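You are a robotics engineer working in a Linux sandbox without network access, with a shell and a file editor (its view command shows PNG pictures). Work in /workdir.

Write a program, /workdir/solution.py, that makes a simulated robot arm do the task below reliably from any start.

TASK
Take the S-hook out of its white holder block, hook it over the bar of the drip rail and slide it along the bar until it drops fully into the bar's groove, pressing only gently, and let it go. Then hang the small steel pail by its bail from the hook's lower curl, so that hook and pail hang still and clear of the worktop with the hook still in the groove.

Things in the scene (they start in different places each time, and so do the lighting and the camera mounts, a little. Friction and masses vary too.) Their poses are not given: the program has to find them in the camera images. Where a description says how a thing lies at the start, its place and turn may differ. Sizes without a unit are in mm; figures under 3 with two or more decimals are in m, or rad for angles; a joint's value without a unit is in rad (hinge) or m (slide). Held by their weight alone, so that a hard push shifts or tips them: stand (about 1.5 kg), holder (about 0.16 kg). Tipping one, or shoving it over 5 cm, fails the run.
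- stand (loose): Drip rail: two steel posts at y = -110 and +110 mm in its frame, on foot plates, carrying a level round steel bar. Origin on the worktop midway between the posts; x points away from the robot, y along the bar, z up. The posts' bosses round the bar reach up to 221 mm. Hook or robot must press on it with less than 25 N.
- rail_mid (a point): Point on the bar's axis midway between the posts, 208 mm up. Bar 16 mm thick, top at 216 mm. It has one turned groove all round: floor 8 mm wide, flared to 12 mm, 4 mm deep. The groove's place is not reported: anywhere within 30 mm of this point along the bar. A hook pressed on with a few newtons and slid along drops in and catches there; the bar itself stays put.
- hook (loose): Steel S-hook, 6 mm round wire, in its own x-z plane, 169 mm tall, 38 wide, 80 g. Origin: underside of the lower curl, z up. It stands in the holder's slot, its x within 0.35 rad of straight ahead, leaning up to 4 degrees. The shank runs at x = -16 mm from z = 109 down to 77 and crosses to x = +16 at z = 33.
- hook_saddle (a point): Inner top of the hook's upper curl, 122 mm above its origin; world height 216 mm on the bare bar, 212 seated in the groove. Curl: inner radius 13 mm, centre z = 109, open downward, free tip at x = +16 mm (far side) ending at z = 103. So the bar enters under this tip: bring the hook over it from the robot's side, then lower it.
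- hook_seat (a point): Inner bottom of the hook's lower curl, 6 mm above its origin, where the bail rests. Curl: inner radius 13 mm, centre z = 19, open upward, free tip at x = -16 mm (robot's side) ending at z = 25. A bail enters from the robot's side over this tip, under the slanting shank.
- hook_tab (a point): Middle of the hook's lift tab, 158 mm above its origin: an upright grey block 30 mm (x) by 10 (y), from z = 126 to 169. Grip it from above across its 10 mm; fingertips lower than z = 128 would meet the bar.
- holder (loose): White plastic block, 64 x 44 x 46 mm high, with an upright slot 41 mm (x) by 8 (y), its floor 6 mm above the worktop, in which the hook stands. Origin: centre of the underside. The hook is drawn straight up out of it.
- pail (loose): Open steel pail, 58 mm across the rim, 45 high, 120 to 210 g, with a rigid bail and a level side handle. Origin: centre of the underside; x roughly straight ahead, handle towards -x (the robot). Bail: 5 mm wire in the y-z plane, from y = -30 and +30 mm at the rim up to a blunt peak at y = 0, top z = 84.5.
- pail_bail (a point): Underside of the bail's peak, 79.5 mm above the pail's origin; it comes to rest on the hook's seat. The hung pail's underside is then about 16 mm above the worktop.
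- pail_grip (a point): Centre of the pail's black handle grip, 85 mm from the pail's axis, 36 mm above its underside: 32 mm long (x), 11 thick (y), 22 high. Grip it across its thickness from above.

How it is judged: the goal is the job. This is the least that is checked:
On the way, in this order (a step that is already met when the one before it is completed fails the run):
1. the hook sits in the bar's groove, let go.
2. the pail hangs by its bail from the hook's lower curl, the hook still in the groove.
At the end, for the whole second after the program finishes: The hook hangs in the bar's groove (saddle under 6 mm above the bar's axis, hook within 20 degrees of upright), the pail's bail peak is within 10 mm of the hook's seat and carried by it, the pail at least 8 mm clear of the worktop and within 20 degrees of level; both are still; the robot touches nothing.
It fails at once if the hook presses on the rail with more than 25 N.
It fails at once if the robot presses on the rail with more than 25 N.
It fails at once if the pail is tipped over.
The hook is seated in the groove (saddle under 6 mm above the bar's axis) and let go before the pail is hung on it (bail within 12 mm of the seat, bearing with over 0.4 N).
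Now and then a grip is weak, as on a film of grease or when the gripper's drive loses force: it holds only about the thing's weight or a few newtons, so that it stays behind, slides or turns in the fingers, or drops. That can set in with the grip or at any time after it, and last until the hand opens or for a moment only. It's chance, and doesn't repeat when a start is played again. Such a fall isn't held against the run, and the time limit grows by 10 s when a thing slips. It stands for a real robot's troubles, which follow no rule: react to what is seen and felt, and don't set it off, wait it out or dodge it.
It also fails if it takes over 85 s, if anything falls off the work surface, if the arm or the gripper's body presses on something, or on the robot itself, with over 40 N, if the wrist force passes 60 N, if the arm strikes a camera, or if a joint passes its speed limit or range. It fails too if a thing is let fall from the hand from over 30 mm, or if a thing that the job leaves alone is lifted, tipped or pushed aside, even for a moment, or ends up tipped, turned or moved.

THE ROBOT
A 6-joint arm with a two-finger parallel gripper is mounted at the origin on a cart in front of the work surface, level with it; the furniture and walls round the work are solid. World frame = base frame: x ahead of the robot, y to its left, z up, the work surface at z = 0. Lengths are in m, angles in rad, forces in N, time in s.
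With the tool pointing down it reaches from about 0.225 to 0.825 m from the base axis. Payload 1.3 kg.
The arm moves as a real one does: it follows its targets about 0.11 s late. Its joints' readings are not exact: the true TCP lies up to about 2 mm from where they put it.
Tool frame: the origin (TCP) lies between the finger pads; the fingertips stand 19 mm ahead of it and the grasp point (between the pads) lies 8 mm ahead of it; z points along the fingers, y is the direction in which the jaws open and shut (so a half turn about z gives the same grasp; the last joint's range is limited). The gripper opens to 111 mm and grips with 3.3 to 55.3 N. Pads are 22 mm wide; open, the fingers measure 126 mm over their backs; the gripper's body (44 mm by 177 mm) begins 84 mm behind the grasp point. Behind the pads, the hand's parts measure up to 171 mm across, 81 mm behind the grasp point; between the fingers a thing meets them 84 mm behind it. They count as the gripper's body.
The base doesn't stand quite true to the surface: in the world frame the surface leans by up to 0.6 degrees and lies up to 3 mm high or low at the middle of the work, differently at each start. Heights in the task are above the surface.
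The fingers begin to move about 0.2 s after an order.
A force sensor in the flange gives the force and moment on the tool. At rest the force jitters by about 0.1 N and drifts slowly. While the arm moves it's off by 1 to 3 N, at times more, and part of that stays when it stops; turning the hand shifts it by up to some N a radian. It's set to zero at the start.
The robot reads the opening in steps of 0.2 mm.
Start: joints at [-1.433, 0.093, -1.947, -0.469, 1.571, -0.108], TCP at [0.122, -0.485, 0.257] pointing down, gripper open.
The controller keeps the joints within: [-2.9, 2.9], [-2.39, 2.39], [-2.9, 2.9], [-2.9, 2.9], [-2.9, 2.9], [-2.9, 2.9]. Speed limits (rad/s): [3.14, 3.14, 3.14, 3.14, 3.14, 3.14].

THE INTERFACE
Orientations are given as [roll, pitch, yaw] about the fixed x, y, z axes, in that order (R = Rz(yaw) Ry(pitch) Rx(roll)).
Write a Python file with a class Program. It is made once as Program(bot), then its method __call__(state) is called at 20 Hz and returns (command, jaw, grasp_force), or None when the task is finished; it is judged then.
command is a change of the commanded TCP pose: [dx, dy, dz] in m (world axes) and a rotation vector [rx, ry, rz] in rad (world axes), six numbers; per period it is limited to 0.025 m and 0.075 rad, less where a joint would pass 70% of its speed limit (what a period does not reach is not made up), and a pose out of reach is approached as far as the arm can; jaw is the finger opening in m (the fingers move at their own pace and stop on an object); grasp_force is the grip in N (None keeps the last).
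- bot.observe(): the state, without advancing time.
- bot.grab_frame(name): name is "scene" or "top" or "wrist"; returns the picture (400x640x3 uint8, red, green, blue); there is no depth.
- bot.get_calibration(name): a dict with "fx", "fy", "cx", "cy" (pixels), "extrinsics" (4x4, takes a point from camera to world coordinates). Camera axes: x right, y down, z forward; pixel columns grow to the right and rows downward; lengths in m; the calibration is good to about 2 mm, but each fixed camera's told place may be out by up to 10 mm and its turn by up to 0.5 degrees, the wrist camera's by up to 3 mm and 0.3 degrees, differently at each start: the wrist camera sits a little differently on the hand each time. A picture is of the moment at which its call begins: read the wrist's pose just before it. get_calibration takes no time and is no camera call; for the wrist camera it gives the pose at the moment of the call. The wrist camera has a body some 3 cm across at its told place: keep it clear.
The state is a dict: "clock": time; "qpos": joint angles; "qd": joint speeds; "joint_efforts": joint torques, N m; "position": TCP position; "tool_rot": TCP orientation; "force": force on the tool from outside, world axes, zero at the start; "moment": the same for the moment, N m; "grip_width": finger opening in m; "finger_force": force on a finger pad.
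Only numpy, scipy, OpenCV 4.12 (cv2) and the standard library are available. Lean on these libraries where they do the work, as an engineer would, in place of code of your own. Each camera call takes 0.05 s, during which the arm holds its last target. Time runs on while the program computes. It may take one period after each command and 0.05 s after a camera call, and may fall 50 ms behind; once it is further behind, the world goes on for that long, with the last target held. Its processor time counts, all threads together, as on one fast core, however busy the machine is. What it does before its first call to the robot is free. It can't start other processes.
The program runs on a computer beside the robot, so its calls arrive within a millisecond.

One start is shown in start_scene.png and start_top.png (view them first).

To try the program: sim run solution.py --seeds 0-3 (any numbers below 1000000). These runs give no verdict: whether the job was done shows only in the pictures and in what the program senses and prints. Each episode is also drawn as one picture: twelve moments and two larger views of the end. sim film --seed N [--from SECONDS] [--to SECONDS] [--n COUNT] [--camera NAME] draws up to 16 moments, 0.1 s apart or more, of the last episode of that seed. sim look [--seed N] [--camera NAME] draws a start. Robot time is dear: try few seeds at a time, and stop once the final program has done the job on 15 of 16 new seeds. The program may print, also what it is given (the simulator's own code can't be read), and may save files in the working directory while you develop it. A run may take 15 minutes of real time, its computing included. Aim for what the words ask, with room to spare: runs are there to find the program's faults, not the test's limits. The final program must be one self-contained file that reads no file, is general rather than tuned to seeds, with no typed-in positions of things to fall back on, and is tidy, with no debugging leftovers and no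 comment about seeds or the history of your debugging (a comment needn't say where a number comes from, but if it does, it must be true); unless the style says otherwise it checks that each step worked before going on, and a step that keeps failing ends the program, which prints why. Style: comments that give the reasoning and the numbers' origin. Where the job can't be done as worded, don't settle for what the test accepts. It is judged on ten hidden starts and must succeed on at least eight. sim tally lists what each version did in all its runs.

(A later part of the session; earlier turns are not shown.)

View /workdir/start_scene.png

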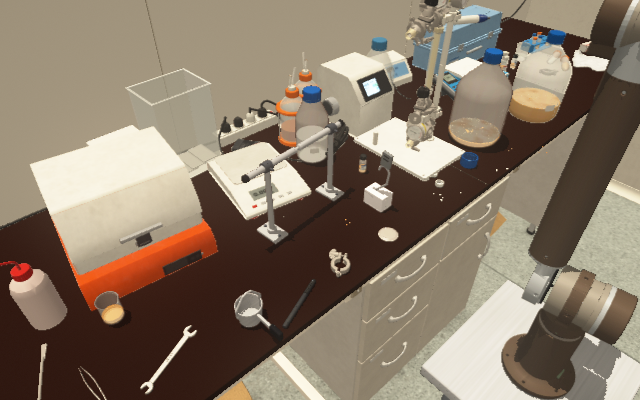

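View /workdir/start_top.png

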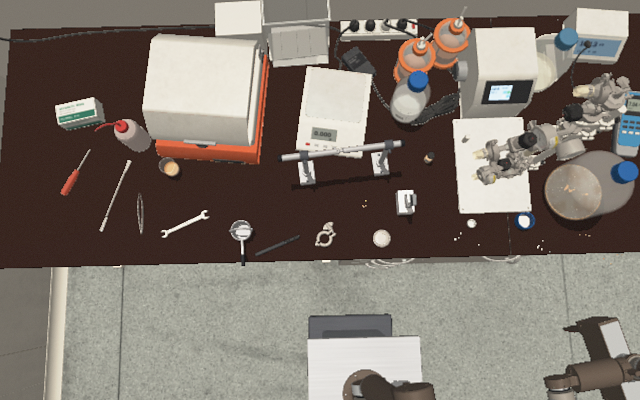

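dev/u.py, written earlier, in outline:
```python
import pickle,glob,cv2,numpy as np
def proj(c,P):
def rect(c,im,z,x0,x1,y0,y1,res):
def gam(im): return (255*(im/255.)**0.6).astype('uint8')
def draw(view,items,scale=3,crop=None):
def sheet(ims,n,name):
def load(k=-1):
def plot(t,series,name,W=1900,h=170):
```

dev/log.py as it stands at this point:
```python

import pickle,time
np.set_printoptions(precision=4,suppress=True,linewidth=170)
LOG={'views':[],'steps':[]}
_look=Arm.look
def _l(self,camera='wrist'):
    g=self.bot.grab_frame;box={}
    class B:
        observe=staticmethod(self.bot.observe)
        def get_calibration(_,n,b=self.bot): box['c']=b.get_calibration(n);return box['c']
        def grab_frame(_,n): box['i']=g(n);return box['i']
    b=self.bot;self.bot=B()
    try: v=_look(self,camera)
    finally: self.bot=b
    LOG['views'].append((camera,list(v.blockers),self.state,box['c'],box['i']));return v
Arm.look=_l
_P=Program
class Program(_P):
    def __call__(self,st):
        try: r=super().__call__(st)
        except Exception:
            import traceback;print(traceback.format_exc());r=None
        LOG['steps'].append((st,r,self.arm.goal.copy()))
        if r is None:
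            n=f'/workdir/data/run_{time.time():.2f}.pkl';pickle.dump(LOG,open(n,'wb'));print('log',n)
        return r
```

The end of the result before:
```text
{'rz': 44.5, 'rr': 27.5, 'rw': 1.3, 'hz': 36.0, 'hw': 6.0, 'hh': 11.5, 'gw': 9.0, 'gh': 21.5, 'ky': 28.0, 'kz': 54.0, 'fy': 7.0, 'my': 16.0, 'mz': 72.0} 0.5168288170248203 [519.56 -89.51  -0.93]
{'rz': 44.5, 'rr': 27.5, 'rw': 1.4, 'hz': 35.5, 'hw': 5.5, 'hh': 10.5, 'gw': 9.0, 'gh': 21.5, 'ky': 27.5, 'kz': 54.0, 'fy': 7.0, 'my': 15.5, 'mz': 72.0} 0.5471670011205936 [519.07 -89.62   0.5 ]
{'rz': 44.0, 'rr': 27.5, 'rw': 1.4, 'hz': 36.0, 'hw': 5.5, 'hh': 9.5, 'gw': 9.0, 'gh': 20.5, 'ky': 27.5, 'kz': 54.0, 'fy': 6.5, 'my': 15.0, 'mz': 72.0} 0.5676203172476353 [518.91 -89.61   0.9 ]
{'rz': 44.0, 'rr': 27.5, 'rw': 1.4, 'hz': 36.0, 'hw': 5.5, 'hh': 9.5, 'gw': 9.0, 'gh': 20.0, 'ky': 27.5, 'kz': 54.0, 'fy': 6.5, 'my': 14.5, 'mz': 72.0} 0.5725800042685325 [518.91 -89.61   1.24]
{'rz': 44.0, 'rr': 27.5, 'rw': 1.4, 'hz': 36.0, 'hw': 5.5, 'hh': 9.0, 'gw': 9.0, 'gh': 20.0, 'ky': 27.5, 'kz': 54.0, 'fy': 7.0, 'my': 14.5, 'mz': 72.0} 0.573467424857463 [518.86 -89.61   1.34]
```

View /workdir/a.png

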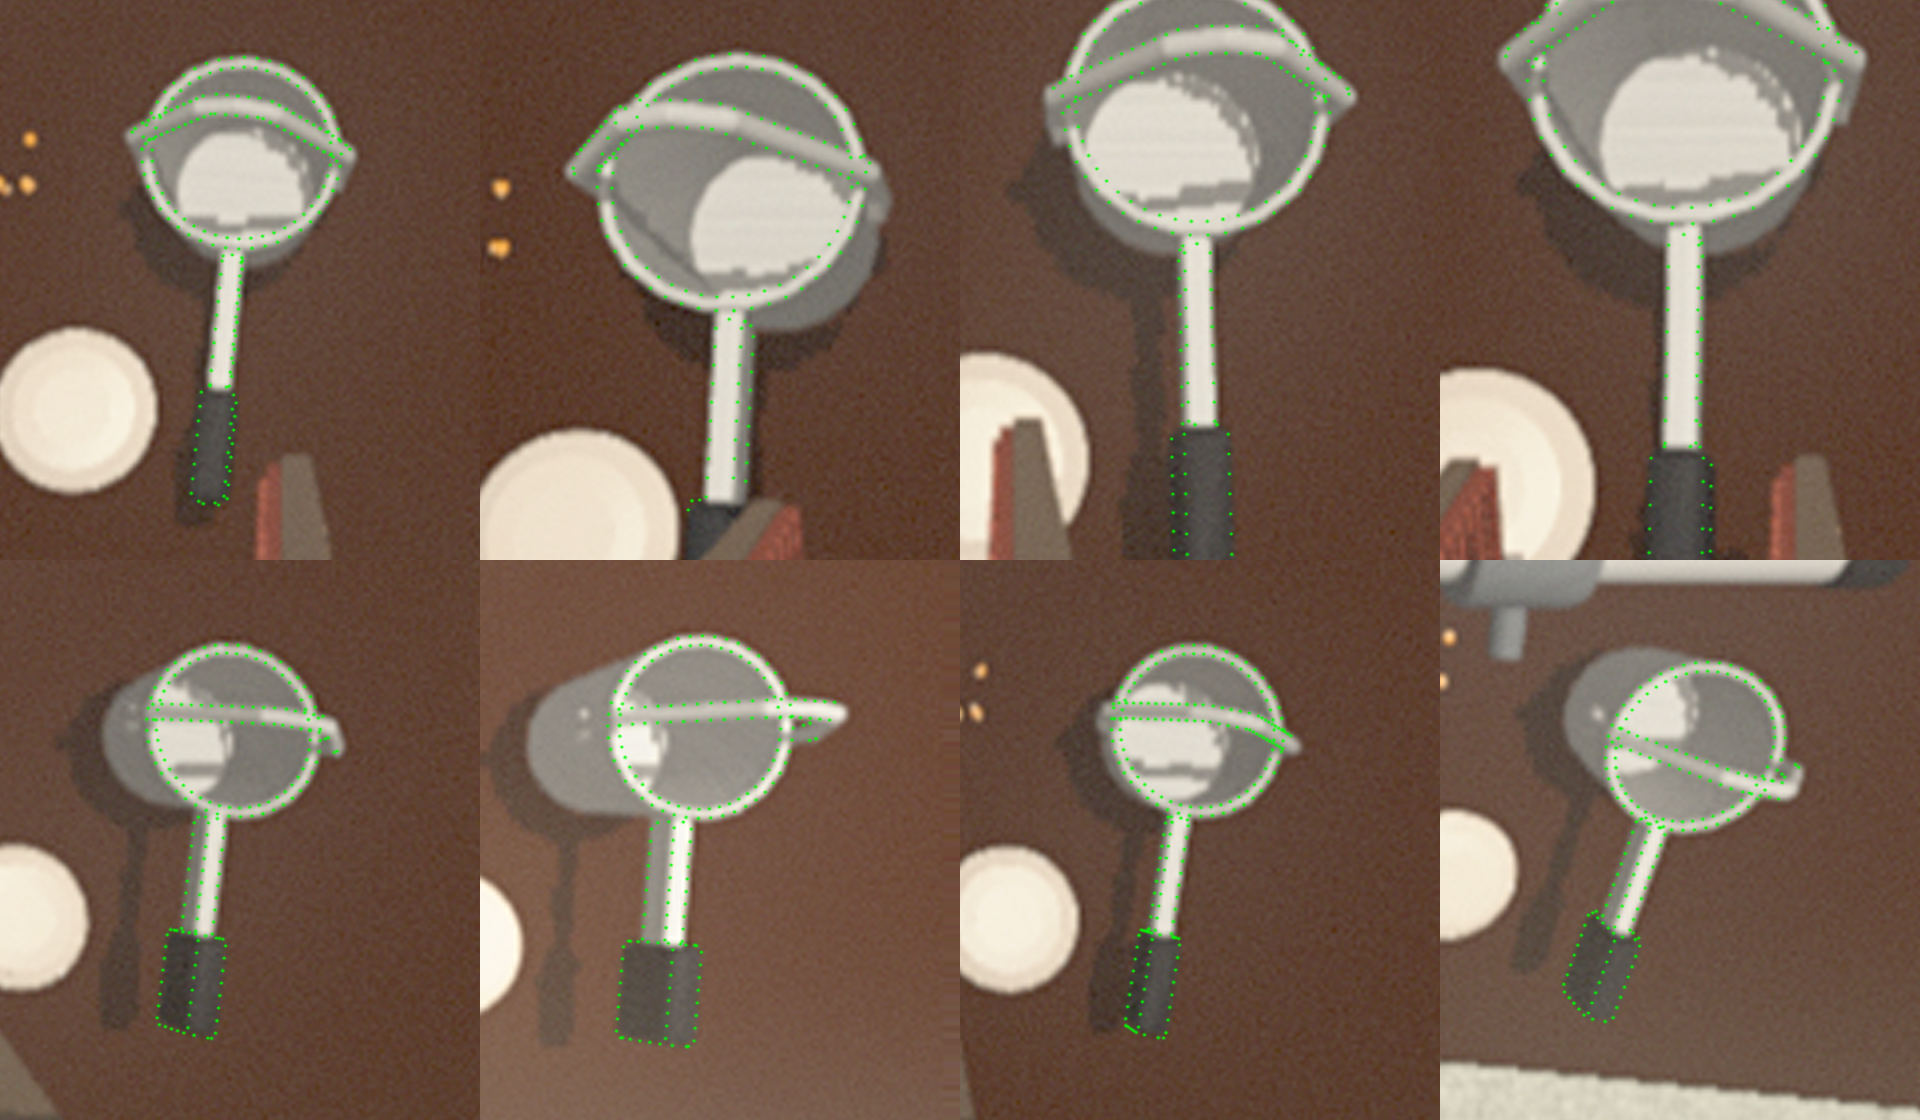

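```bash
cd /workdir; cat > solution.py <<'E'
"""Hang the S-hook in the drip rail's groove, then hang the pail on the hook.

Seeing: every thing is a wire-frame model whose outline is matched to the edges in the
pictures. The fixed cameras give a rough place, the wrist camera the exact one. A thing in
the hand and the place it goes to are measured with the same camera, so the errors of the
camera's mount and of the joint readings largely cancel.

Moving: the job is one generator that yields a command per period. A step that does not
check out raises Fault; the hand is then freed safely and the stage is tried again.

Units are m, rad, N and s, except that the models are written in mm as in the task.
"""
from functools import cached_property

import cv2
import numpy as np
from numpy.linalg import inv, norm
from scipy.spatial.transform import Rotation

MM = 1e-3
DT = 0.05
X, Y, Z = np.eye(3)


class Fault(Exception):
    """A step did not work; the message says what was seen or felt."""


# ------------------------------------------------------------------ poses (4x4 matrices)

def pose(position=(0, 0, 0), rotvec=(0, 0, 0)):
    T = np.eye(4)
    T[:3, :3] = Rotation.from_rotvec(rotvec).as_matrix()
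    T[:3, 3] = position
    return T


def hand_pose(position, yaw=0.0, tilt=0.0):
    """Fingers down, camera on the far side; a positive tilt leans the hand back."""
    return pose(position, yaw * Z) @ pose(rotvec=-tilt * Y) @ pose(rotvec=np.pi * X)


def turned(rotvec, pivot):
    return pose(pivot, rotvec) @ pose(-np.asarray(pivot))


def apply(T, points):
    return np.asarray(points) @ T[:3, :3].T + T[:3, 3]


def rotvec_of(T):
    return Rotation.from_matrix(T[:3, :3]).as_rotvec()


def yaw_of(T):
    return np.arctan2(T[1, 0], T[0, 0])


def lean_of(T):
    return np.arccos(np.clip(T[2, 2], -1, 1))


def unit(v):
    return v / np.maximum(norm(v, axis=-1, keepdims=True), 1e-12)


def span(limit, step):
    """Evenly spaced values from -limit to +limit, zero among them."""
    n = round(limit / step)
    return np.arange(-n, n + 1) * step


def grid(xs, ys, zs):
    return np.stack(np.meshgrid(xs, ys, zs, indexing="ij"), -1).reshape(-1, 3).astype(float)


# ------------------------------------------------------------------ models of the things

class Model:
    """Sample points along a thing's edges and wires, and the boxes that can hide them."""

    def __init__(self):
        self.samples = np.empty((0, 7))  # point, direction, signed wire radius
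        self.solids = []                 # (pose, half sizes)

    def wire(self, corners, radius=0.0, step=3.0):
        """A round wire shows two outlines; with no radius it is one sharp edge."""
        corners = np.array(corners, float)
        rows = []
        for a, b in zip(corners, corners[1:]):
            n = max(1, round(norm(b - a) / step))
            for u in (np.arange(n) + 0.5) / n:
                for side in {radius, -radius}:
                    rows.append([*(a + u * (b - a)) * MM, *unit(b - a), side * MM])
        self.samples = np.vstack([self.samples, rows])
        return self

    def solid(self, centre, size):
        self.solids.append((pose(np.array(centre) * MM), np.array(size) * MM / 2))
        return self

    def box(self, centre, size, step=4.0):
        half = np.array(size) / 2
        for axis in range(3):
            for signs in ((1, 1), (1, -1), (-1, 1), (-1, -1)):
                self.wire([centre + half * np.insert(signs, axis, end) for end in (-1, 1)], step=step)
        return self.solid(centre, size)

    def solids_at(self, T):
        return [(T @ frame, half) for frame, half in self.solids]

    def outline(self, T, eye, blockers):
        """The outline's points and directions that can be seen from the eye."""
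        points = apply(T, self.samples[:, :3])
        directions = self.samples[:, 3:6] @ T[:3, :3].T
        across = np.cross(directions, unit(points - eye))
        points = points + self.samples[:, 6:] * unit(across)
        seen = norm(across, axis=1) > 0.2  # a wire seen end on has no useful outline
        for frame, half in self.solids_at(T) + blockers:
            # Slab test of the line of sight; the box is shrunk so as not to hide its own edges.
            start = (points - frame[:3, 3]) @ frame[:3, :3]
            ray = (eye - points) @ frame[:3, :3] + 1e-12
            a, b = (0.2 * MM - half - start) / ray, (half - 0.2 * MM - start) / ray
            seen &= np.minimum(a, b).max(1).clip(min=0) >= np.maximum(a, b).min(1).clip(max=1)
        return points[seen], directions[seen]


def arc(centre, u, v, radius, degrees, pieces):
    angles = np.radians(np.linspace(0, degrees, pieces + 1))[:, None]
    return list(centre + radius * (np.cos(angles) * u + np.sin(angles) * v))


def stand_model():
    """Sizes from the task; the foot plates and the posts' thickness from wrist pictures."""
    model = Model().wire([(0, -95, 208), (0, 95, 208)], 8, step=5).solid((0, 0, 208), (13, 260, 13))
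    for y in (-110, 110):
        model.box((0, y, 3), (70, 44, 6), step=7)
        model.wire([(0, y, 25), (0, y, 190)], 7, step=12).solid((0, y, 100), (10, 10, 190))
        model.wire([(0, y - 9, 208), (0, y + 9, 208)], 13, step=5).solid((0, y, 208), (18, 22, 18))
    return model


def hook_model():
    """Sizes from the task: the wire's centre line runs at radius 13 + 3 in both curls."""
    line = [(16, 0, 103), *arc((0, 0, 109), X, Z, 16, 180, 14), (-16, 0, 77),
            (16, 0, 33), *arc((0, 0, 19), X, Z, 16, -180, 14), (-16, 0, 25)]
    return Model().wire(line, 3).box((0, 0, 147.5), (30, 10, 43), step=3)


def pail_model():
    """Sizes from the task; the rim's bead, the bail's bends, the rod and the rounded grip's
    visible size were fitted to wrist pictures."""
    model = Model().wire(arc((0, 0, 44.3), X, Y, 27.5, 360, 40), 1.4, step=5)
    model.wire([(0, -30, 47), (0, -27.5, 54.5), (0, -6.5, 82), (0, 6.5, 82), (0, 27.5, 54.5), (0, 30, 47)], 2.5)
    return model.box((-50, 0, 36), (40, 5.5, 10)).box((-85, 0, 36), (32, 9.5, 20.5))


STAND, HOOK, PAIL = stand_model(), hook_model(), pail_model()
HOLDER = Model().box((0, 0, 23), (64, 44, 46))

# Points of the task, each in its own thing's frame.
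BAR = 0.208 * Z
SADDLE, SEAT, CURL, TAB = 0.122 * Z, 0.006 * Z, 0.019 * Z, 0.155 * Z
BAIL, HANDLE = 0.0795 * Z, np.array([-0.085, 0, 0.036])
ON_BAR, IN_GROOVE = 0.008, 0.004  # the saddle's height over the bar's axis


# ------------------------------------------------------------------ seeing

EDGE = 3.0  # a slope of this many grey levels per pixel counts as half an edge
BINS = 12   # edge directions told apart in the coarse searches


def edge_strength(across, total):
    """0..1 from the squared slopes: high for a clear edge that runs the expected way."""
    return across * across / ((total + 1e-6) * (total + EDGE ** 2))


class View:
    """One picture with its camera, the hand's pose, and the boxes that hide things in it."""

    def __init__(self, image, calibration, tcp, blockers):
        camera = np.array(calibration["extrinsics"])
        self.axes, self.eye = camera[:3, :3], camera[:3, 3]
        self.focal = np.array([calibration["fx"], calibration["fy"]])
        self.centre = np.array([calibration["cx"], calibration["cy"]])
        self.tcp, self.blockers = tcp, blockers
        # The brown worktop has about as much red as green and blue together, so this mix
        # blanks it and the shadows on it, while grey, white and black things stand out.
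        self.grey = cv2.GaussianBlur(np.float32(image) @ np.float32([-0.5, 0.5, 0.5]), (0, 0), 0.7)
        self.slope = cv2.merge([cv2.Sobel(self.grey, -1, dx, 1 - dx, scale=1 / 8) for dx in (1, 0)])

    def project(self, points):
        local = (points - self.eye) @ self.axes
        return self.centre + self.focal * local[..., :2] / np.maximum(local[..., 2:], MM)

    @staticmethod
    def sample(image, pixels):
        return cv2.remap(image, np.float32(pixels), None, cv2.INTER_CUBIC)

    def outline(self, model, T):
        """World points, pixels and pixel normals of the visible outline."""
        points, directions = model.outline(T, self.eye, self.blockers)
        pixels = self.project(points)
        along = unit(self.project(points + MM * directions) - pixels)
        keep = ((pixels > 3) & (pixels < np.array(self.grey.shape[::-1]) - 4)).all(1)
        return points[keep], pixels[keep], along[keep, ::-1] * (1, -1)

    @cached_property
    def strengths(self):
        """Edge strength by direction, row and column, flattened."""
        angles = np.arange(BINS) * np.pi / BINS
        slope = self.slope.reshape(-1, 2).T
        across = np.float32([np.cos(angles), np.sin(angles)]).T @ slope
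        return edge_strength(across ** 2, slope[0] ** 2 + slope[1] ** 2).ravel()

    def scores(self, model, T, shifts):
        """Mean edge strength under some 50 outline points, for many shifts of the pose."""
        points, _, normals = self.outline(model, T)
        if len(points) < 10:
            return np.zeros(len(shifts))
        some = slice(None, None, len(points) // 50 | 1)  # odd, to take both sides of a wire
        local, moved = np.float32((points[some] - self.eye) @ self.axes), np.float32(shifts @ self.axes)
        x, y, depth = (a[:, None] + b for a, b in zip(local.T, moved.T))
        (fx, fy), (cx, cy) = np.float32(self.focal), np.float32(self.centre + 0.5)
        height, width = self.grey.shape
        column = np.clip(fx * x / depth + cx, 0, width - 1).astype(np.int32)
        row = np.clip(fy * y / depth + cy, 0, height - 1).astype(np.int32)
        bins = np.rint(np.arctan2(normals[some, 1], normals[some, 0]) / np.pi * BINS).astype(np.int32) % BINS
        return self.strengths.take((bins[:, None] * height + row) * width + column).mean(0)

    def nearest_edges(self, pixels, normals, reach):
        """Distance in pixels along each normal to the best edge within reach, and its strength."""
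        offsets = span(reach + 1, 0.5)
        slope = self.sample(self.slope, pixels[:, None] + offsets[:, None] * normals[:, None])
        across = np.abs((slope * normals[:, None]).sum(-1))
        before, here, after = across[:, :-2], across[:, 1:-1], across[:, 2:]
        strength = ((here >= before) & (here > after)) * edge_strength(here ** 2, (slope ** 2).sum(-1)[:, 1:-1])
        vertex = np.clip(0.25 * (after - before) / np.maximum(2 * here - before - after, 1e-6), -0.25, 0.25)
        best = np.arange(len(pixels)), np.argmax(strength * np.exp(-(offsets[1:-1] / reach) ** 2), 1)
        return (offsets[1:-1] + vertex)[best], strength[best]


def match(model, views, T):
    """The share of the visible outline that lies on edges, to about a pixel."""
    hits = [np.zeros(0)]
    for view in views:
        _, pixels, normals = view.outline(model, T)
        if len(pixels):
            gap, strength = view.nearest_edges(pixels, normals, 1.5)
            hits.append(strength * np.exp(-0.5 * gap ** 2))
    hits = np.concatenate(hits)
    return hits.sum() / max(len(hits), 30)


def refine(model, views, T, prior, sigma, pivot=(0, 0, 0), reaches=(4, 3, 2, 2, 1.5, 1.5)):
    """Pull the outline on to the nearest edges by reweighted least squares.

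    sigma holds the prior's uncertainty: three shifts of the pivot and three turns about it.
    Returns the pose and its match.
    """
    centre, stiffness = pose(pivot), np.diag(1 / np.square(sigma))
    for reach in reaches:
        frame, rows = T @ centre, []
        for view in views:
            points, pixels, normals = view.outline(model, T)
            if len(points):
                axes = frame[:3, :3].T[:, None]
                motions = np.concatenate([axes + 0 * points, np.cross(axes, points - frame[:3, 3])])
                rates = ((view.project(points + 1e-5 * motions) - pixels) * normals).sum(-1) / 1e-5
                rows.append(np.vstack([rates, *view.nearest_edges(pixels, normals, reach)]))
        if not rows:
            break
        rows = np.hstack(rows)
        rates, gap, strength = rows[:6], rows[6], rows[7]
        away = inv(prior @ centre) @ frame
        pull = stiffness @ np.r_[away[:3, 3], rotvec_of(away)]
        step = np.zeros(6)
        for _ in range(4):
            # Cauchy weights; neighbouring points err together, so each counts as good to 1.5 px.
            weighted = rates * strength / (1 + ((gap - step @ rates) / (0.4 * reach)) ** 2) / 1.5 ** 2
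            step = np.linalg.solve(stiffness + weighted @ rates.T, weighted @ gap - pull)
        T = frame @ pose(step[:3], step[3:]) @ inv(centre)
    return T, match(model, views, T)


def fit(model, views, prior, sigma, shifts=((0, 0, 0),), turns=((0, 0, 0),), pivot=(0, 0, 0)):
    """Try the shifts and turns (in the prior's frame), then refine the best two."""
    shifts = np.asarray(shifts) @ prior[:3, :3].T
    starts = []
    for turn in turns:
        T = prior @ turned(turn, pivot)
        scores = sum(view.scores(model, T, shifts) for view in views)
        starts.append((scores.max(), pose(shifts[scores.argmax()]) @ T))
    starts.sort(key=lambda start: -start[0])
    return max((refine(model, views, T, prior, sigma, pivot) for _, T in starts[:2]), key=lambda found: found[1])


def fit_standing(model, views, rough, reach=0.03, turn=0.12):
    """A thing that stands on the worktop, which may be 3 mm off and lean by 0.6 degrees."""
    return fit(model, views, rough, (0.03, 0.03, 0.004, 0.006, 0.006, 0.2),
               grid(span(reach, 1.5 * MM), span(reach, 1.5 * MM), [0]), grid([0], [0], span(turn, 0.04)))


def locate(model, top, scene, yaw_step):
    """Where the fixed cameras see a standing thing, the likeliest place first.

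    The top picture is searched over the strip of worktop in reach; the scene picture then
    tells the thing from clutter that looks like it from above.
    """
    tile = grid(span(0.06, 0.004), span(0.06, 0.004), [0])
    places = []
    for middle in grid(np.arange(0.42, 0.7, 0.12), np.arange(-0.28, 0.5, 0.12), [0]):
        for yaw in span(0.42, yaw_step):
            scores = top.scores(model, pose(middle, yaw * Z), tile)
            places.append((scores.max(), middle + tile[scores.argmax()], yaw))
    near = grid(span(0.036, 0.003), span(0.036, 0.003), [0])  # both cameras' errors together
    found = []
    for _, place, yaw in sorted(places, key=lambda entry: -entry[0]):
        if len(found) < 5 and all(norm(place - T[:3, 3]) > 0.03 for _, T in found):
            T = pose(place, yaw * Z)
            T, from_above = refine(model, [top], T, T, (0.01, 0.01, 1e-4, 1e-4, 1e-4, 0.1), reaches=(2, 1.5))
            found.append((from_above + scene.scores(model, T, near).max(), T))
    return [T for _, T in sorted(found, key=lambda entry: -entry[0])]


def find_groove(view, stand):
    """The groove's y in the stand's frame, from the shading along the bar's crest.

    The groove's flanks are dark lines 5 mm to either side of its middle, and the bar's
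    black end caps begin 152.3 mm to either side (measured in wrist pictures).
    """
    along = span(0.2, 0.25 * MM)
    facing = unit((apply(inv(stand), view.eye) - BAR) * (1, 0, 1))
    across = np.cross(Y, facing) * span(2 * MM, MM)[:, None, None]
    crest = view.project(apply(stand, BAR + 0.008 * facing + along[:, None] * Y + across))
    shade = np.log(view.sample(view.grey, crest).mean(0).clip(min=0) + 10)
    places = span(0.035, 0.25 * MM)

    def darker(dark, light):
        return sum(np.interp(places + side * light, along, shade) - np.interp(places + side * dark, along, shade)
                   for side in (-1, 1))

    evidence = darker(0.005, 0.008) + darker(0.1533, 0.1513)
    if evidence.max() < 0.6:
        raise Fault("the groove cannot be made out on the bar")
    return places[evidence.argmax()]


# ------------------------------------------------------------------ moving

FIRM = 50.0  # N of grip: steel on steel levers hard on the pads, and nothing here is fragile
OPEN = 0.04  # 15 mm of room to either side of the tab or the handle


class Arm:
    """Motions as generators. goal is the TCP pose last commanded."""

    def __init__(self, bot):
        self.bot = bot
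        self.state = bot.observe()
        self.goal = self.tcp
        self.jaw, self.grip = 0.11, FIRM

    @property
    def tcp(self):
        return pose(self.state["position"], Rotation.from_euler("xyz", self.state["tool_rot"]).as_rotvec())

    @property
    def force(self):
        return np.array(self.state["force"])

    @property
    def holding(self):
        """Tab and handle are 10 and 11 mm thick."""
        return self.jaw == 0 and 0.007 < self.state["grip_width"] < 0.016

    def look(self, camera="wrist"):
        self.state = self.bot.observe()
        calibration = self.bot.get_calibration(camera)
        tcp, finger = self.tcp, self.state["grip_width"] / 2 + 0.007
        hand = [(tcp @ pose((0, y, -0.03)), np.array([0.012, 0.007, 0.05])) for y in (-finger, finger)]
        hand.append((tcp @ pose((0, 0, -0.108)), np.array([0.024, 0.09, 0.032])))
        return View(self.bot.grab_frame(camera), calibration, tcp, hand)

    def command(self, start, end):
        return np.r_[end[:3, 3] - start[:3, 3], rotvec_of(end @ inv(start))], self.jaw, self.grip

    def step(self, goal):
        start, self.goal = self.goal, goal
        yield self.command(start, goal)

    def wait(self, seconds):
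        for _ in range(round(seconds / DT)):
            yield from self.step(self.goal)

    def path(self, waypoints, speed, period=DT):
        """One pose per period along the waypoints; ends and corners are smoothed over 0.4 s."""
        origin = self.goal
        knots = np.array([np.r_[T[:3, 3], rotvec_of(T @ inv(origin))] for T in (origin, *waypoints)])
        legs = np.diff(knots, axis=0)
        durations = np.maximum(norm(legs[:, :3], axis=1) / speed, norm(legs[:, 3:], axis=1) / min(0.9, 6 * speed))
        times = np.r_[0, np.cumsum(durations + 1e-6)]
        window = np.hanning(round(0.4 / period) + 2)[1:-1]
        clock = np.arange(2 - len(window), np.ceil(times[-1] / period) + len(window)) * period
        points = [np.convolve(np.interp(clock, times, knot), window / window.sum(), "valid") for knot in knots.T]
        turn_only = pose(-origin[:3, 3]) @ origin
        return [pose(point[:3], point[3:]) @ turn_only for point in np.transpose(points)]

    def move(self, *waypoints, speed=0.35, limit=14.0, watch=None):
        """Follow the waypoints, stopping if the force changes by more than the limit.

        The default limit lies above the sensor's error in a fast move with a turn of the hand.
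        watch() is called at every step and takes a picture, which makes a step last two periods.
        """
        zero = self.force
        for T in self.path(waypoints, speed, 2 * DT if watch else DT):
            yield from self.step(T)
            if norm(self.force - zero) > limit:
                yield from self.step(self.tcp)
                raise Fault(f"met {norm(self.force - zero):.0f} N on the way")
            if watch:
                watch()

    def rest(self):
        yield from self.wait(0.15)
        for _ in range(12):
            if np.abs(self.state["qd"]).max() < 0.015:
                break
            yield from self.wait(DT)

    def settle(self, tolerance=1.0 * MM):
        """Come to rest, and make up for what the arm has fallen short of the goal."""
        yield from self.rest()
        for _ in range(10):
            if norm(self.tcp[:3, 3] - self.goal[:3, 3]) < tolerance:
                return
            yield from self.wait(DT)
        yield self.command(self.tcp, self.goal)
        yield from self.rest()

    def mean_force(self):
        """The sensor's zero wanders with every move, so it is taken anew before each touch."""
        total = np.zeros(3)
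        for _ in range(4):
            yield from self.wait(DT)
            total += self.force
        return total / 4

    def lower_until_touch(self, depth, speed, push):
        """Go down by at most depth; returns whether the push was felt."""
        zero = yield from self.mean_force()
        felt = 0
        for _ in range(int(depth / speed / DT)):
            yield from self.step(pose(-speed * DT * Z) @ self.goal)
            felt = felt + 1 if (self.force - zero)[2] > push else 0
            if felt == 2:
                return True
        yield from self.rest()
        return (self.force - zero)[2] > push

    def close(self, what):
        self.jaw, self.grip = 0.0, FIRM
        for _ in range(24):
            yield from self.wait(DT)
            if self.holding and self.state["finger_force"] > 0.5 * FIRM:
                break
        yield from self.wait(0.1)
        if not self.holding:
            raise Fault(f"the fingers closed to {self.state['grip_width'] / MM:.0f} mm, not on the {what}")

    def open(self):
        self.jaw = OPEN
        for _ in range(24):
            yield from self.wait(DT)
            if self.state["grip_width"] > 0.9 * OPEN:
                break


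# ------------------------------------------------------------------ the job

# The hand in the hook's frame: the fingertips reach z = 138, 10 mm short of meeting the bar.
HOOK_GRIP = hand_pose(0.157 * Z)
# An upright hand on the handle would put its camera, 75 mm ahead and 146 mm above the TCP,
# into the bar. Leaning back by 25 degrees keeps it 50 mm from the hook, with bail and curl in view.
TILT = 0.44
PAIL_GRIP = hand_pose(HANDLE, tilt=TILT) @ pose(-0.008 * Z)

LANE = -0.068   # things travel along the rail this far in front of it, clear of posts and feet
CARRY = 0.024   # the pail's height on the way: over the flat clutter, yet too low to topple if it slips
FOUND = 0.4     # least match for a thing to count as seen
TRIES = 4


class Program:
    def __init__(self, bot):
        self.arm = Arm(bot)
        self.steps = self.run()
        self.stand = self.holder = self.hook = self.pail = None  # latest poses in the world
        self.groove = None       # on the bar's axis in the groove's middle, with the stand's axes
        self.rail_views = []
        self.hook_on_bar = False
        self.in_hand = None      # the held thing's pose in the tool frame

    def __call__(self, state):
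        self.arm.state = state
        return next(self.steps, None)

    def run(self):
        try:
            yield from self.survey()
            yield from self.attempt("seat the hook", self.seat_hook, self.free_hook)
            yield from self.attempt("hang the pail", self.hang_pail, self.free_pail)
            yield from self.wait_until_still()
            print("Done: the hook hangs in the groove and carries the pail.")
        except Fault as fault:
            print(f"Stopped: {fault}.")

    def attempt(self, name, stage, free_hand):
        for _ in range(TRIES):
            try:
                return (yield from stage())
            except Fault as fault:
                print(f"{self.arm.state['clock']:.1f} s, trying to {name}: {fault}.")
                yield from free_hand()
        raise Fault(f"could not {name} in {TRIES} tries")

    # -------------------------------------------------------------- finding things

    def survey(self):
        arm = self.arm
        top, scene = arm.look("top"), arm.look("scene")
        stands = locate(STAND, top, scene, 0.06)
        self.holder = locate(HOLDER, top, scene, 0.21)[0]
        self.pail = locate(PAIL, top, scene, 0.105)[0]
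        # Swing round near the base, away from the tall apparatus on the bench.
        goal = stands[0] @ hand_pose((-0.13, 0, 0.29), tilt=0.4)
        via = hand_pose((0.3, -0.25, 0.3), yaw_of(arm.goal) / 2, 0.2)
        yield from arm.move(via, goal, speed=0.4)
        yield from arm.settle(2 * MM)
        view = arm.look()
        self.stand, quality = fit_standing(STAND, [view], stands[0], turn=0.04)
        if quality < FOUND:
            raise Fault("the rail is not to be seen")
        self.measure_rail(view)

    def measure_rail(self, view):
        """Fit the stand to all the views so far; the first one shows the whole bar."""
        self.rail_views.append(view)
        self.stand, _ = refine(STAND, self.rail_views, self.stand, self.stand, (0.01, 0.01, 0.005, 0.007, 0.007, 0.1))
        first, _ = refine(STAND, self.rail_views[:1], self.stand, self.stand, (0.01, 0.01, 0.005, 0.003, 0.003, 0.1))
        self.groove = self.stand @ pose(BAR + find_groove(self.rail_views[0], first) * Y)

    def side_of(self, thing):
        """+1 if the thing is to the left of the groove, -1 if to the right."""
        return 1.0 if apply(inv(self.groove), thing[:3, 3])[1] > 0 else -1.0

    def hook_at(self, x, y, z):
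        """The upright hook's pose with its saddle at this point of the groove's frame."""
        return self.groove @ pose((x, y, z) - SADDLE)

    def saddle_of(self, hook):
        return apply(inv(self.groove) @ hook, SADDLE)

    # -------------------------------------------------------------- the hook

    def seat_hook(self):
        if self.hook_on_bar:
            yield from self.grasp_hook([])
        else:
            views = yield from self.find_hook_in_holder()
            yield from self.grasp_hook(views)
            yield from self.draw_hook()
            yield from self.hook_over_bar()
        yield from self.slide_into_groove()
        yield from self.let_go_of_hook()
        self.check_seated()

    def find_hook_in_holder(self):
        """Look from the rail's side, from where the hook's lean shows."""
        arm = self.arm
        yield from arm.move(hand_pose(self.holder[:3, 3] + (-0.08, 0.02 - 0.13 * self.side_of(self.holder), 0.28), tilt=0.26))
        yield from arm.rest()
        view = arm.look()
        holder, quality = fit_standing(HOLDER, [view], self.holder, turn=0.16)
        if quality < FOUND:
            raise Fault("the holder is not to be seen")
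        self.holder = holder
        view.blockers += HOLDER.solids_at(holder)
        # The slot holds the lower curl, about whose centre the hook can roll.
        self.hook, quality = fit(HOOK, [view], holder @ pose(0.006 * Z), (0.002, 0.001, 0.001, 0.1, 0.15, 0.03),
                                 turns=grid(span(0.075, 0.025), span(0.2, 0.025), [0]), pivot=CURL)
        if quality < FOUND:
            raise Fault("the hook is not in its holder")
        return [view]

    def grasp_hook(self, views):
        """Grip the tab along the hook's own lean, after a second look from just above it."""
        arm = self.arm
        arm.jaw = OPEN
        yield from arm.move(self.hook @ pose(0.075 * Z) @ HOOK_GRIP, self.hook @ pose(0.04 * Z) @ HOOK_GRIP)
        yield from arm.settle(2 * MM)
        view = arm.look()
        view.blockers += HOLDER.solids_at(self.holder) + STAND.solids_at(self.stand)
        self.hook, _ = refine(HOOK, views + [view], self.hook, self.hook, (0.002, 0.003, 0.001, 0.02, 0.02, 0.03), TAB)
        yield from arm.move(self.hook @ HOOK_GRIP, speed=0.1, limit=8)
        yield from arm.settle()
        yield from arm.close("hook's tab")
        self.in_hand = inv(HOOK_GRIP)

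    def measure_held_hook(self, view):
        """Update the hook's pose in the hand. The pads leave it free only in their own plane."""
        if not self.arm.holding:
            raise Fault("the hook has slipped out of the fingers")
        view.blockers += HOLDER.solids_at(self.holder) + STAND.solids_at(self.stand)
        expected = view.tcp @ self.in_hand
        hook, quality = refine(HOOK, [view], expected, expected, (0.002, 0.002, 0.0007, 0.005, 0.02, 0.01), TAB)
        slid, slid_quality = fit(HOOK, [view], expected, (0.01, 0.001, 0.02, 0.003, 0.3, 0.005),
                                 grid(span(0.009, MM), [0], span(0.02, MM) - 0.01), grid([0], span(0.3, 0.03), [0]), TAB)
        if slid_quality > quality + 0.06:
            hook, quality = slid, slid_quality
        if quality < 0.75 * FOUND:
            raise Fault("the hook is not to be seen in the hand")
        self.in_hand = inv(view.tcp) @ hook

    def draw_hook(self):
        """Straight up; half way, with the curl still in the slot, see that the hook comes along."""
        arm = self.arm
        grasp = arm.goal
        yield from arm.move(pose(0.024 * Z) @ grasp, speed=0.08, limit=10)
        yield from arm.wait(0.1)
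        self.measure_held_hook(arm.look())
        if norm(apply(HOOK_GRIP @ self.in_hand, TAB) - TAB) > 0.006:
            yield from arm.move(pose(-self.hook_lift() * Z) @ arm.goal, speed=0.08)
            raise Fault("the hook slides in the fingers")
        yield from arm.move(pose(0.056 * Z) @ grasp, speed=0.12, limit=10)  # the slot is 40 mm deep

    def hook_lift(self):
        return max(apply(self.arm.goal @ self.in_hand, CURL)[2] - apply(self.hook, CURL)[2], 0)

    def hook_over_bar(self):
        """Pass the bar under the free tip, 20 mm beside the groove, and lower to just above it."""
        arm = self.arm
        # With the saddle 37 mm over the bar's axis, the bar clears tip and shank by 7 mm each.
        x, y, _ = self.saddle_of(arm.goal @ self.in_hand)
        beside = 0.02 * self.side_of(self.holder)
        way = [(min(x, LANE), y, 0.037), (LANE, beside, 0.037), (-0.04, beside, 0.037)]
        yield from arm.move(*[self.hook_at(*point) @ inv(self.in_hand) for point in way], speed=0.3)
        yield from arm.rest()
        view = arm.look()
        self.measure_rail(view)
        self.measure_held_hook(view)
        way = [(-0.035, beside, 0.037), (0, beside, 0.037)]
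        yield from arm.move(*[self.hook_at(*point) @ inv(self.in_hand) for point in way], speed=0.08, limit=8)
        self.hook_on_bar = True
        yield from arm.move(self.hook_at(0, beside, ON_BAR + 0.005) @ inv(self.in_hand), speed=0.06, limit=8)
        yield from arm.rest()

    def slide_into_groove(self):
        """Press with about 2 N and slide towards the groove until the hook has dropped.

        The big joints stick for several mm when they reverse, so the hand never backs off the
        bar: it only stops going down while the push is enough.
        """
        arm = self.arm
        zero = yield from arm.mean_force()
        aim = self.saddle_of(arm.goal @ self.in_hand)
        turn = inv(pose(aim)) @ inv(self.groove) @ arm.goal
        way = -np.sign(aim[1])
        crest, touched = ON_BAR, False
        for _ in range(round(8 / DT)):
            at = self.saddle_of(arm.tcp @ self.in_hand)
            push = (arm.force - zero) @ self.groove[:3, :3]
            if norm(push) > 14:
                raise Fault("the hook binds on the bar")
            if push[2] > 1.0:
                touched = True
                if abs(at[1]) > 0.008:  # still on the bare bar: its height as felt
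                    crest = at[2]
            drop = crest - at[2]
            if touched and abs(at[1]) < 0.005 and drop > 0.003 and push[2] > 1.5:
                break
            if at[2] < IN_GROOVE - 0.005:
                raise Fault("the hook gives way in the fingers")
            if drop > 0.0015 and abs(at[1]) < 0.006:
                aim[1] -= np.clip(aim[1], -MM, MM)  # caught: take off the sideways pull
            elif way * aim[1] < 0.008 and way * (aim[1] - at[1]) < 0.01:
                aim[1] += way * (0.01 if touched else 0.004) * DT
            aim[2] = min(aim[2] + np.clip(0.003 * (push[2] - 2.0), -0.006, 0.006) * DT, at[2] + 0.001)
            yield from arm.step(self.groove @ pose(aim) @ turn)
        else:
            raise Fault("the hook did not drop into the groove")

    def let_go_of_hook(self):
        """Open, back away towards the pail, and measure how the hook hangs."""
        arm = self.arm
        along = self.saddle_of(arm.tcp @ self.in_hand)[1]
        yield from arm.open()
        # The fingertips must rise over the tab, by 31 mm, before they go sideways.
        lookout = self.groove @ hand_pose((-0.13, 0.1 * self.side_of(self.pail), 0.08), tilt=TILT)
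        yield from arm.move(pose(0.055 * Z) @ arm.goal, lookout, speed=0.2)
        yield from arm.rest()
        view = arm.look()
        self.measure_rail(view)
        view.blockers += STAND.solids_at(self.stand)
        self.hook, quality = fit(HOOK, [view], self.hook_at(0, along, IN_GROOVE), (0.003, 0.01, 0.004, 0.1, 0.2, 0.15),
                                 grid(span(0.003, MM), span(0.024, MM), span(0.004, 2 * MM)),
                                 grid(span(0.1, 0.05), span(0.2, 0.04), [0]), SADDLE)
        if quality < FOUND:
            self.hook_on_bar = False
            raise Fault("the hook does not hang on the bar")

    def check_seated(self):
        """The wire has 2 mm of play on the groove's floor and lies 4 mm higher outside it."""
        _, along, height = self.saddle_of(self.hook)
        if abs(along) > 0.004 or height > (ON_BAR + IN_GROOVE) / 2:
            raise Fault(f"the hook hangs {along / MM:.0f} mm from the groove, {height / MM:.0f} mm over the axis")

    def free_hook(self):
        arm = self.arm
        if arm.jaw == 0 and self.hook_on_bar:
            yield from self.let_go_of_hook()
        elif arm.jaw == 0:
            yield from arm.open()
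            yield from arm.move(pose((0.29 - arm.goal[2, 3]) * Z) @ arm.goal)

    # -------------------------------------------------------------- the pail

    def hang_pail(self):
        yield from self.grasp_pail()
        yield from self.carry_pail()
        yield from self.thread_bail()
        yield from self.let_go_of_pail()

    def grasp_pail(self):
        arm = self.arm
        arm.jaw = OPEN
        side = -0.05 * self.side_of(self.pail)
        yield from arm.move(pose(self.pail[:3, 3]) @ hand_pose((-0.12, side, 0.17), tilt=TILT))
        yield from arm.rest()
        views = [arm.look()]
        pail, quality = fit_standing(PAIL, views, self.pail)
        if quality < FOUND:
            raise Fault("the pail is not to be seen")
        yield from arm.move(pail @ pose(0.045 * Z) @ PAIL_GRIP, speed=0.25)
        yield from arm.settle(2 * MM)
        views.append(arm.look())
        self.pail, _ = fit_standing(PAIL, views, pail, reach=0.003, turn=0)
        yield from arm.move(self.pail @ PAIL_GRIP, speed=0.1, limit=8)
        yield from arm.settle()
        yield from arm.close("pail's handle")
        view = arm.look()
        pail, _ = refine(PAIL, [view], self.pail, self.pail, (0.002, 0.003, 0.0005, 0.01, 0.004, 0.03))
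        self.in_hand = inv(view.tcp) @ pail

    def watch_pail(self):
        """Raise if the pail has moved in the hand; returns the view."""
        view = self.arm.look()
        expected = view.tcp @ self.in_hand
        pail, quality = refine(PAIL, [view], expected, expected, (0.002, 0.001, 0.001, 0.005, 0.05, 0.01), HANDLE, (5, 3, 2))
        moved = norm(apply(pail, BAIL) - apply(expected, BAIL))
        if not self.arm.holding or quality < 0.75 * FOUND or moved > 0.003:
            raise Fault("the pail slips in the fingers")
        return view

    def bail_at(self, x, z):
        """The hand's pose for the level pail with its bail's underside at this point of the hook."""
        return pose(apply(self.hook, (x, 0, z)), yaw_of(self.hook) * Z) @ pose(-BAIL) @ inv(self.in_hand)

    def carry_pail(self):
        arm = self.arm
        x, y, _ = apply(inv(self.stand), self.pail[:3, 3])
        end = apply(inv(self.stand), self.groove[:3, 3])[1]
        way = [pose(CARRY * Z) @ arm.goal]
        way += [self.stand @ pose(point) @ inv(self.in_hand) for point in ((min(x, LANE), y, CARRY), (LANE, 0.7 * y + 0.3 * end, CARRY), (LANE, end, CARRY))]
        yield from arm.move(way[0], speed=0.08, watch=self.watch_pail)
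        yield from arm.move(*way[1:], speed=0.15, watch=self.watch_pail)
        yield from arm.move(self.bail_at(LANE, 0.031), self.bail_at(-0.04, 0.031), speed=0.06, watch=self.watch_pail)

    def thread_bail(self):
        arm = self.arm
        yield from arm.settle()
        view = self.watch_pail()
        self.hook, quality = fit(HOOK, [view], self.hook, (0.001, 0.001, 0.0007, 0.03, 0.05, 0.05),
                                 turns=grid(span(0.045, 0.015), span(0.06, 0.015), [0]), pivot=SADDLE)
        if quality < 0.75 * FOUND:
            raise Fault("the hook's lower curl is not to be seen")
        # The bail must pass over the tip (top at z = 28) while the far rim, 28 mm ahead of it
        # and 34 mm lower, passes under the curl: this rising line leaves about 4 mm to each.
        way = [(-0.034, 0.030), (-0.026, 0.030), (-0.019, 0.0325), (-0.013, 0.0345), (0, 0.033)]
        yield from arm.move(*[self.bail_at(*point) for point in way], speed=0.025, limit=6, watch=self.watch_pail)
        yield from arm.move(self.bail_at(0, 0.011), speed=0.04, limit=6, watch=self.watch_pail)
        yield from arm.rest()
        if not (yield from arm.lower_until_touch(0.01, 0.008, 1.0)):
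            raise Fault("the bail found no seat")

    def let_go_of_pail(self):
        arm = self.arm
        self.pail = arm.tcp @ self.in_hand
        yield from arm.open()
        yield from arm.move(arm.goal @ pose(-0.06 * Z), speed=0.12)
        yield from arm.rest()

    def free_pail(self):
        yield from self.arm.wait(DT)
        raise Fault("no recovery yet")

    def wait_until_still(self):
        for _ in range(30):
            view = self.arm.look()
            self.pail, quality = fit(PAIL, [view], self.pail, (0.005, 0.005, 0.002, 0.1, 0.2, 0.2),
                                     grid(span(0.006, MM), span(0.004, MM), [0]), grid([0], span(0.2, 0.05), span(0.1, 0.05)), BAIL)
            yield from self.arm.wait(0.15)
E
cat > dev/log.py <<'E'

import pickle,time,sys
np.set_printoptions(precision=1,suppress=True,linewidth=170)
LOG={'views':[],'steps':[],'fits':[]}
VERB=0
_vi=View.__init__
def _v(self,image,cal,tcp,bl):
    _vi(self,image,cal,tcp,bl);self.n=len(LOG['views']);LOG['views'].append((CUR[0].arm.state['clock'],list(bl),tcp,cal,image))
View.__init__=_v
CUR=[None]
NAMES={id(STAND):'STAND',id(HOOK):'HOOK',id(PAIL):'PAIL',id(HOLDER):'HOLDER'}
def _wrap(f):
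    def g(model,views,*a,**k):
        r=f(model,views,*a,**k);fr=sys._getframe(1)
        if fr.f_code.co_name=='fit_standing': fr=fr.f_back
        who=fr.f_code.co_name
        if who not in('<genexpr>','locate','fit'):
            P=CUR[0];T=r[0];name=NAMES.get(id(model),'?')
            rel=(HOOK_GRIP@inv(views[-1].tcp)@T if 'held_hook' in who else PAIL_GRIP@inv(views[-1].tcp)@T if 'watch_pail' in who else inv(P.groove)@T@pose(SADDLE if name=='HOOK' else BAIL) if P.groove is not None and name in('HOOK','PAIL') else T)
            LOG['fits'].append((P.arm.state['clock'],who,name,[v.n for v in views],T,r[1],np.r_[rel[:3,3]*1e3,np.degrees(rotvec_of(rel))],list(views[-1].blockers)))
        return r
    return g
fit=_wrap(fit);refine=_wrap(refine)
_P=Program
class Program(_P):
    def __init__(self,bot):
        super().__init__(bot);CUR[0]=self
        for v in LOG.values(): v.clear()
    def tamper(self,st,r,names): return r
    def __call__(self,st):
        try: r=super().__call__(st)
        except Exception:
            import traceback;print(traceback.format_exc());r=None
        g=self.steps;names=[]
        while g is not None and hasattr(g,'gi_code'): names.append(g.gi_code.co_name);g=g.gi_yieldfrom
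        if r is not None: r=self.tamper(st,r,names)
        LOG['steps'].append((st,r,self.arm.goal.copy(),names,None if self.groove is None else self.groove.copy(),None if self.in_hand is None else self.in_hand.copy()))
        if r is None:
            n=f'/workdir/data/run_{time.time():.2f}.pkl';pickle.dump(LOG,open(n,'wb'));print('log',n[-11:-4])
        return r
E
cat >> dev/u.py <<'E'
import sys; sys.path.insert(0,'/workdir')
np.set_printoptions(precision=1,suppress=True,linewidth=170)
def mkview(L,n,bl=None):
    import solution as S
    v=L['views'][n];w=S.View(v[4],v[3],v[2],list(bl or v[1]));w.image=v[4];return w
def fits(L,skip=()):
    for f in L['fits']:
        if f[1] not in skip: print(f'{f[0]:5.1f} {f[1]:20s} {f[2]:6s} {str(f[3]):14s} q={f[5]:.2f}',f[6])
def slide(L,every=2):
    import solution as S
    st=[s for s in L['steps'] if 'slide_into_groove' in s[3]];z=np.mean([s[0]['force'] for s in st[1:5]],0)
    for s in st[4::every]:
        T=S.pose(s[0]['position'],S.Rotation.from_euler('xyz',s[0]['tool_rot']).as_rotvec());G=S.inv(s[4])
        print(round(s[0]['clock'],2),S.apply(G@s[2]@s[5],S.SADDLE)*1e3,S.apply(G@T@s[5],S.SADDLE)*1e3,(s[0]['force']-z)@s[4][:3,:3])
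def phases(L):
    last=None;o=[]
    for s in L['steps']:
        n=[x for x in s[3] if x not in('run','attempt','seat_hook','hang_pail')][:1]
        if n!=last: o.append(f"{s[0]['clock']:.1f} {n[0] if n else ''}");last=n
    print(' | '.join(o))
E
cat > dev/go.sh <<'E'
#!/bin/bash
cd /workdir; cat solution.py dev/log.py $2 > dev/logged.py; sim run dev/logged.py --seeds $1
E
chmod +x dev/go.sh; dev/go.sh 2; cd dev; python3 -c "
from u import *
L=load();phases(L);fits(L);slide(L);show(L,0,60,'../a.png')"
```

```text
seed 2: stopped at 38.67 s: the program stopped with an error, or used up its computing time (38.67 s, 0.92 s of it while the program computed)
  peaks (forces smoothed over 0.04 s; joint_speed as a share of its limit): {'wrist_N': 6.87, 'joint_speed': 0.38}
  printed:
    Traceback (most recent call last):
      File "/workdir/dev/logged.py", line 852, in __call__
        n=f'/workdir/data/run_{time.time():.2f}.pkl';pickle.dump(LOG,open(n,'wb'));print('log',n[-11:-4])
                                                     ~~~~~~~~~~~^^^^^^^^^^^^^^^^^^
    OSError: [Errno 27] File too large
    Done: the hook hangs in the groove and carries the pail.
seed 2 drawn, picture: /workdir/pics/film_27_2.png
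1 run
Traceback (most recent call last):
  File "<string>", line 3, in <module>
    L=load();phases(L);fits(L);slide(L);show(L,0,60,'../a.png')
  File "/workdir/dev/u.py", line 25, in load
    return pickle.load(open(sorted(glob.glob('/workdir/data/run_*'))[k] if isinstance(k,int) else glob.glob(f'/workdir/data/run_*{k}*')[0],'rb'))
           ~~~~~~~~~~~^^^^^^^^^^^^^^^^^^^^^^^^^^^^^^^^^^^^^^^^^^^^^^^^^^^^^^^^^^^^^^^^^^^^^^^^^^^^^^^^^^^^^^^^^^^^^^^^^^^^^^^^^^^^^^^^^^^^^^^^^^^
_pickle.UnpicklingError: pickle data was truncated
```

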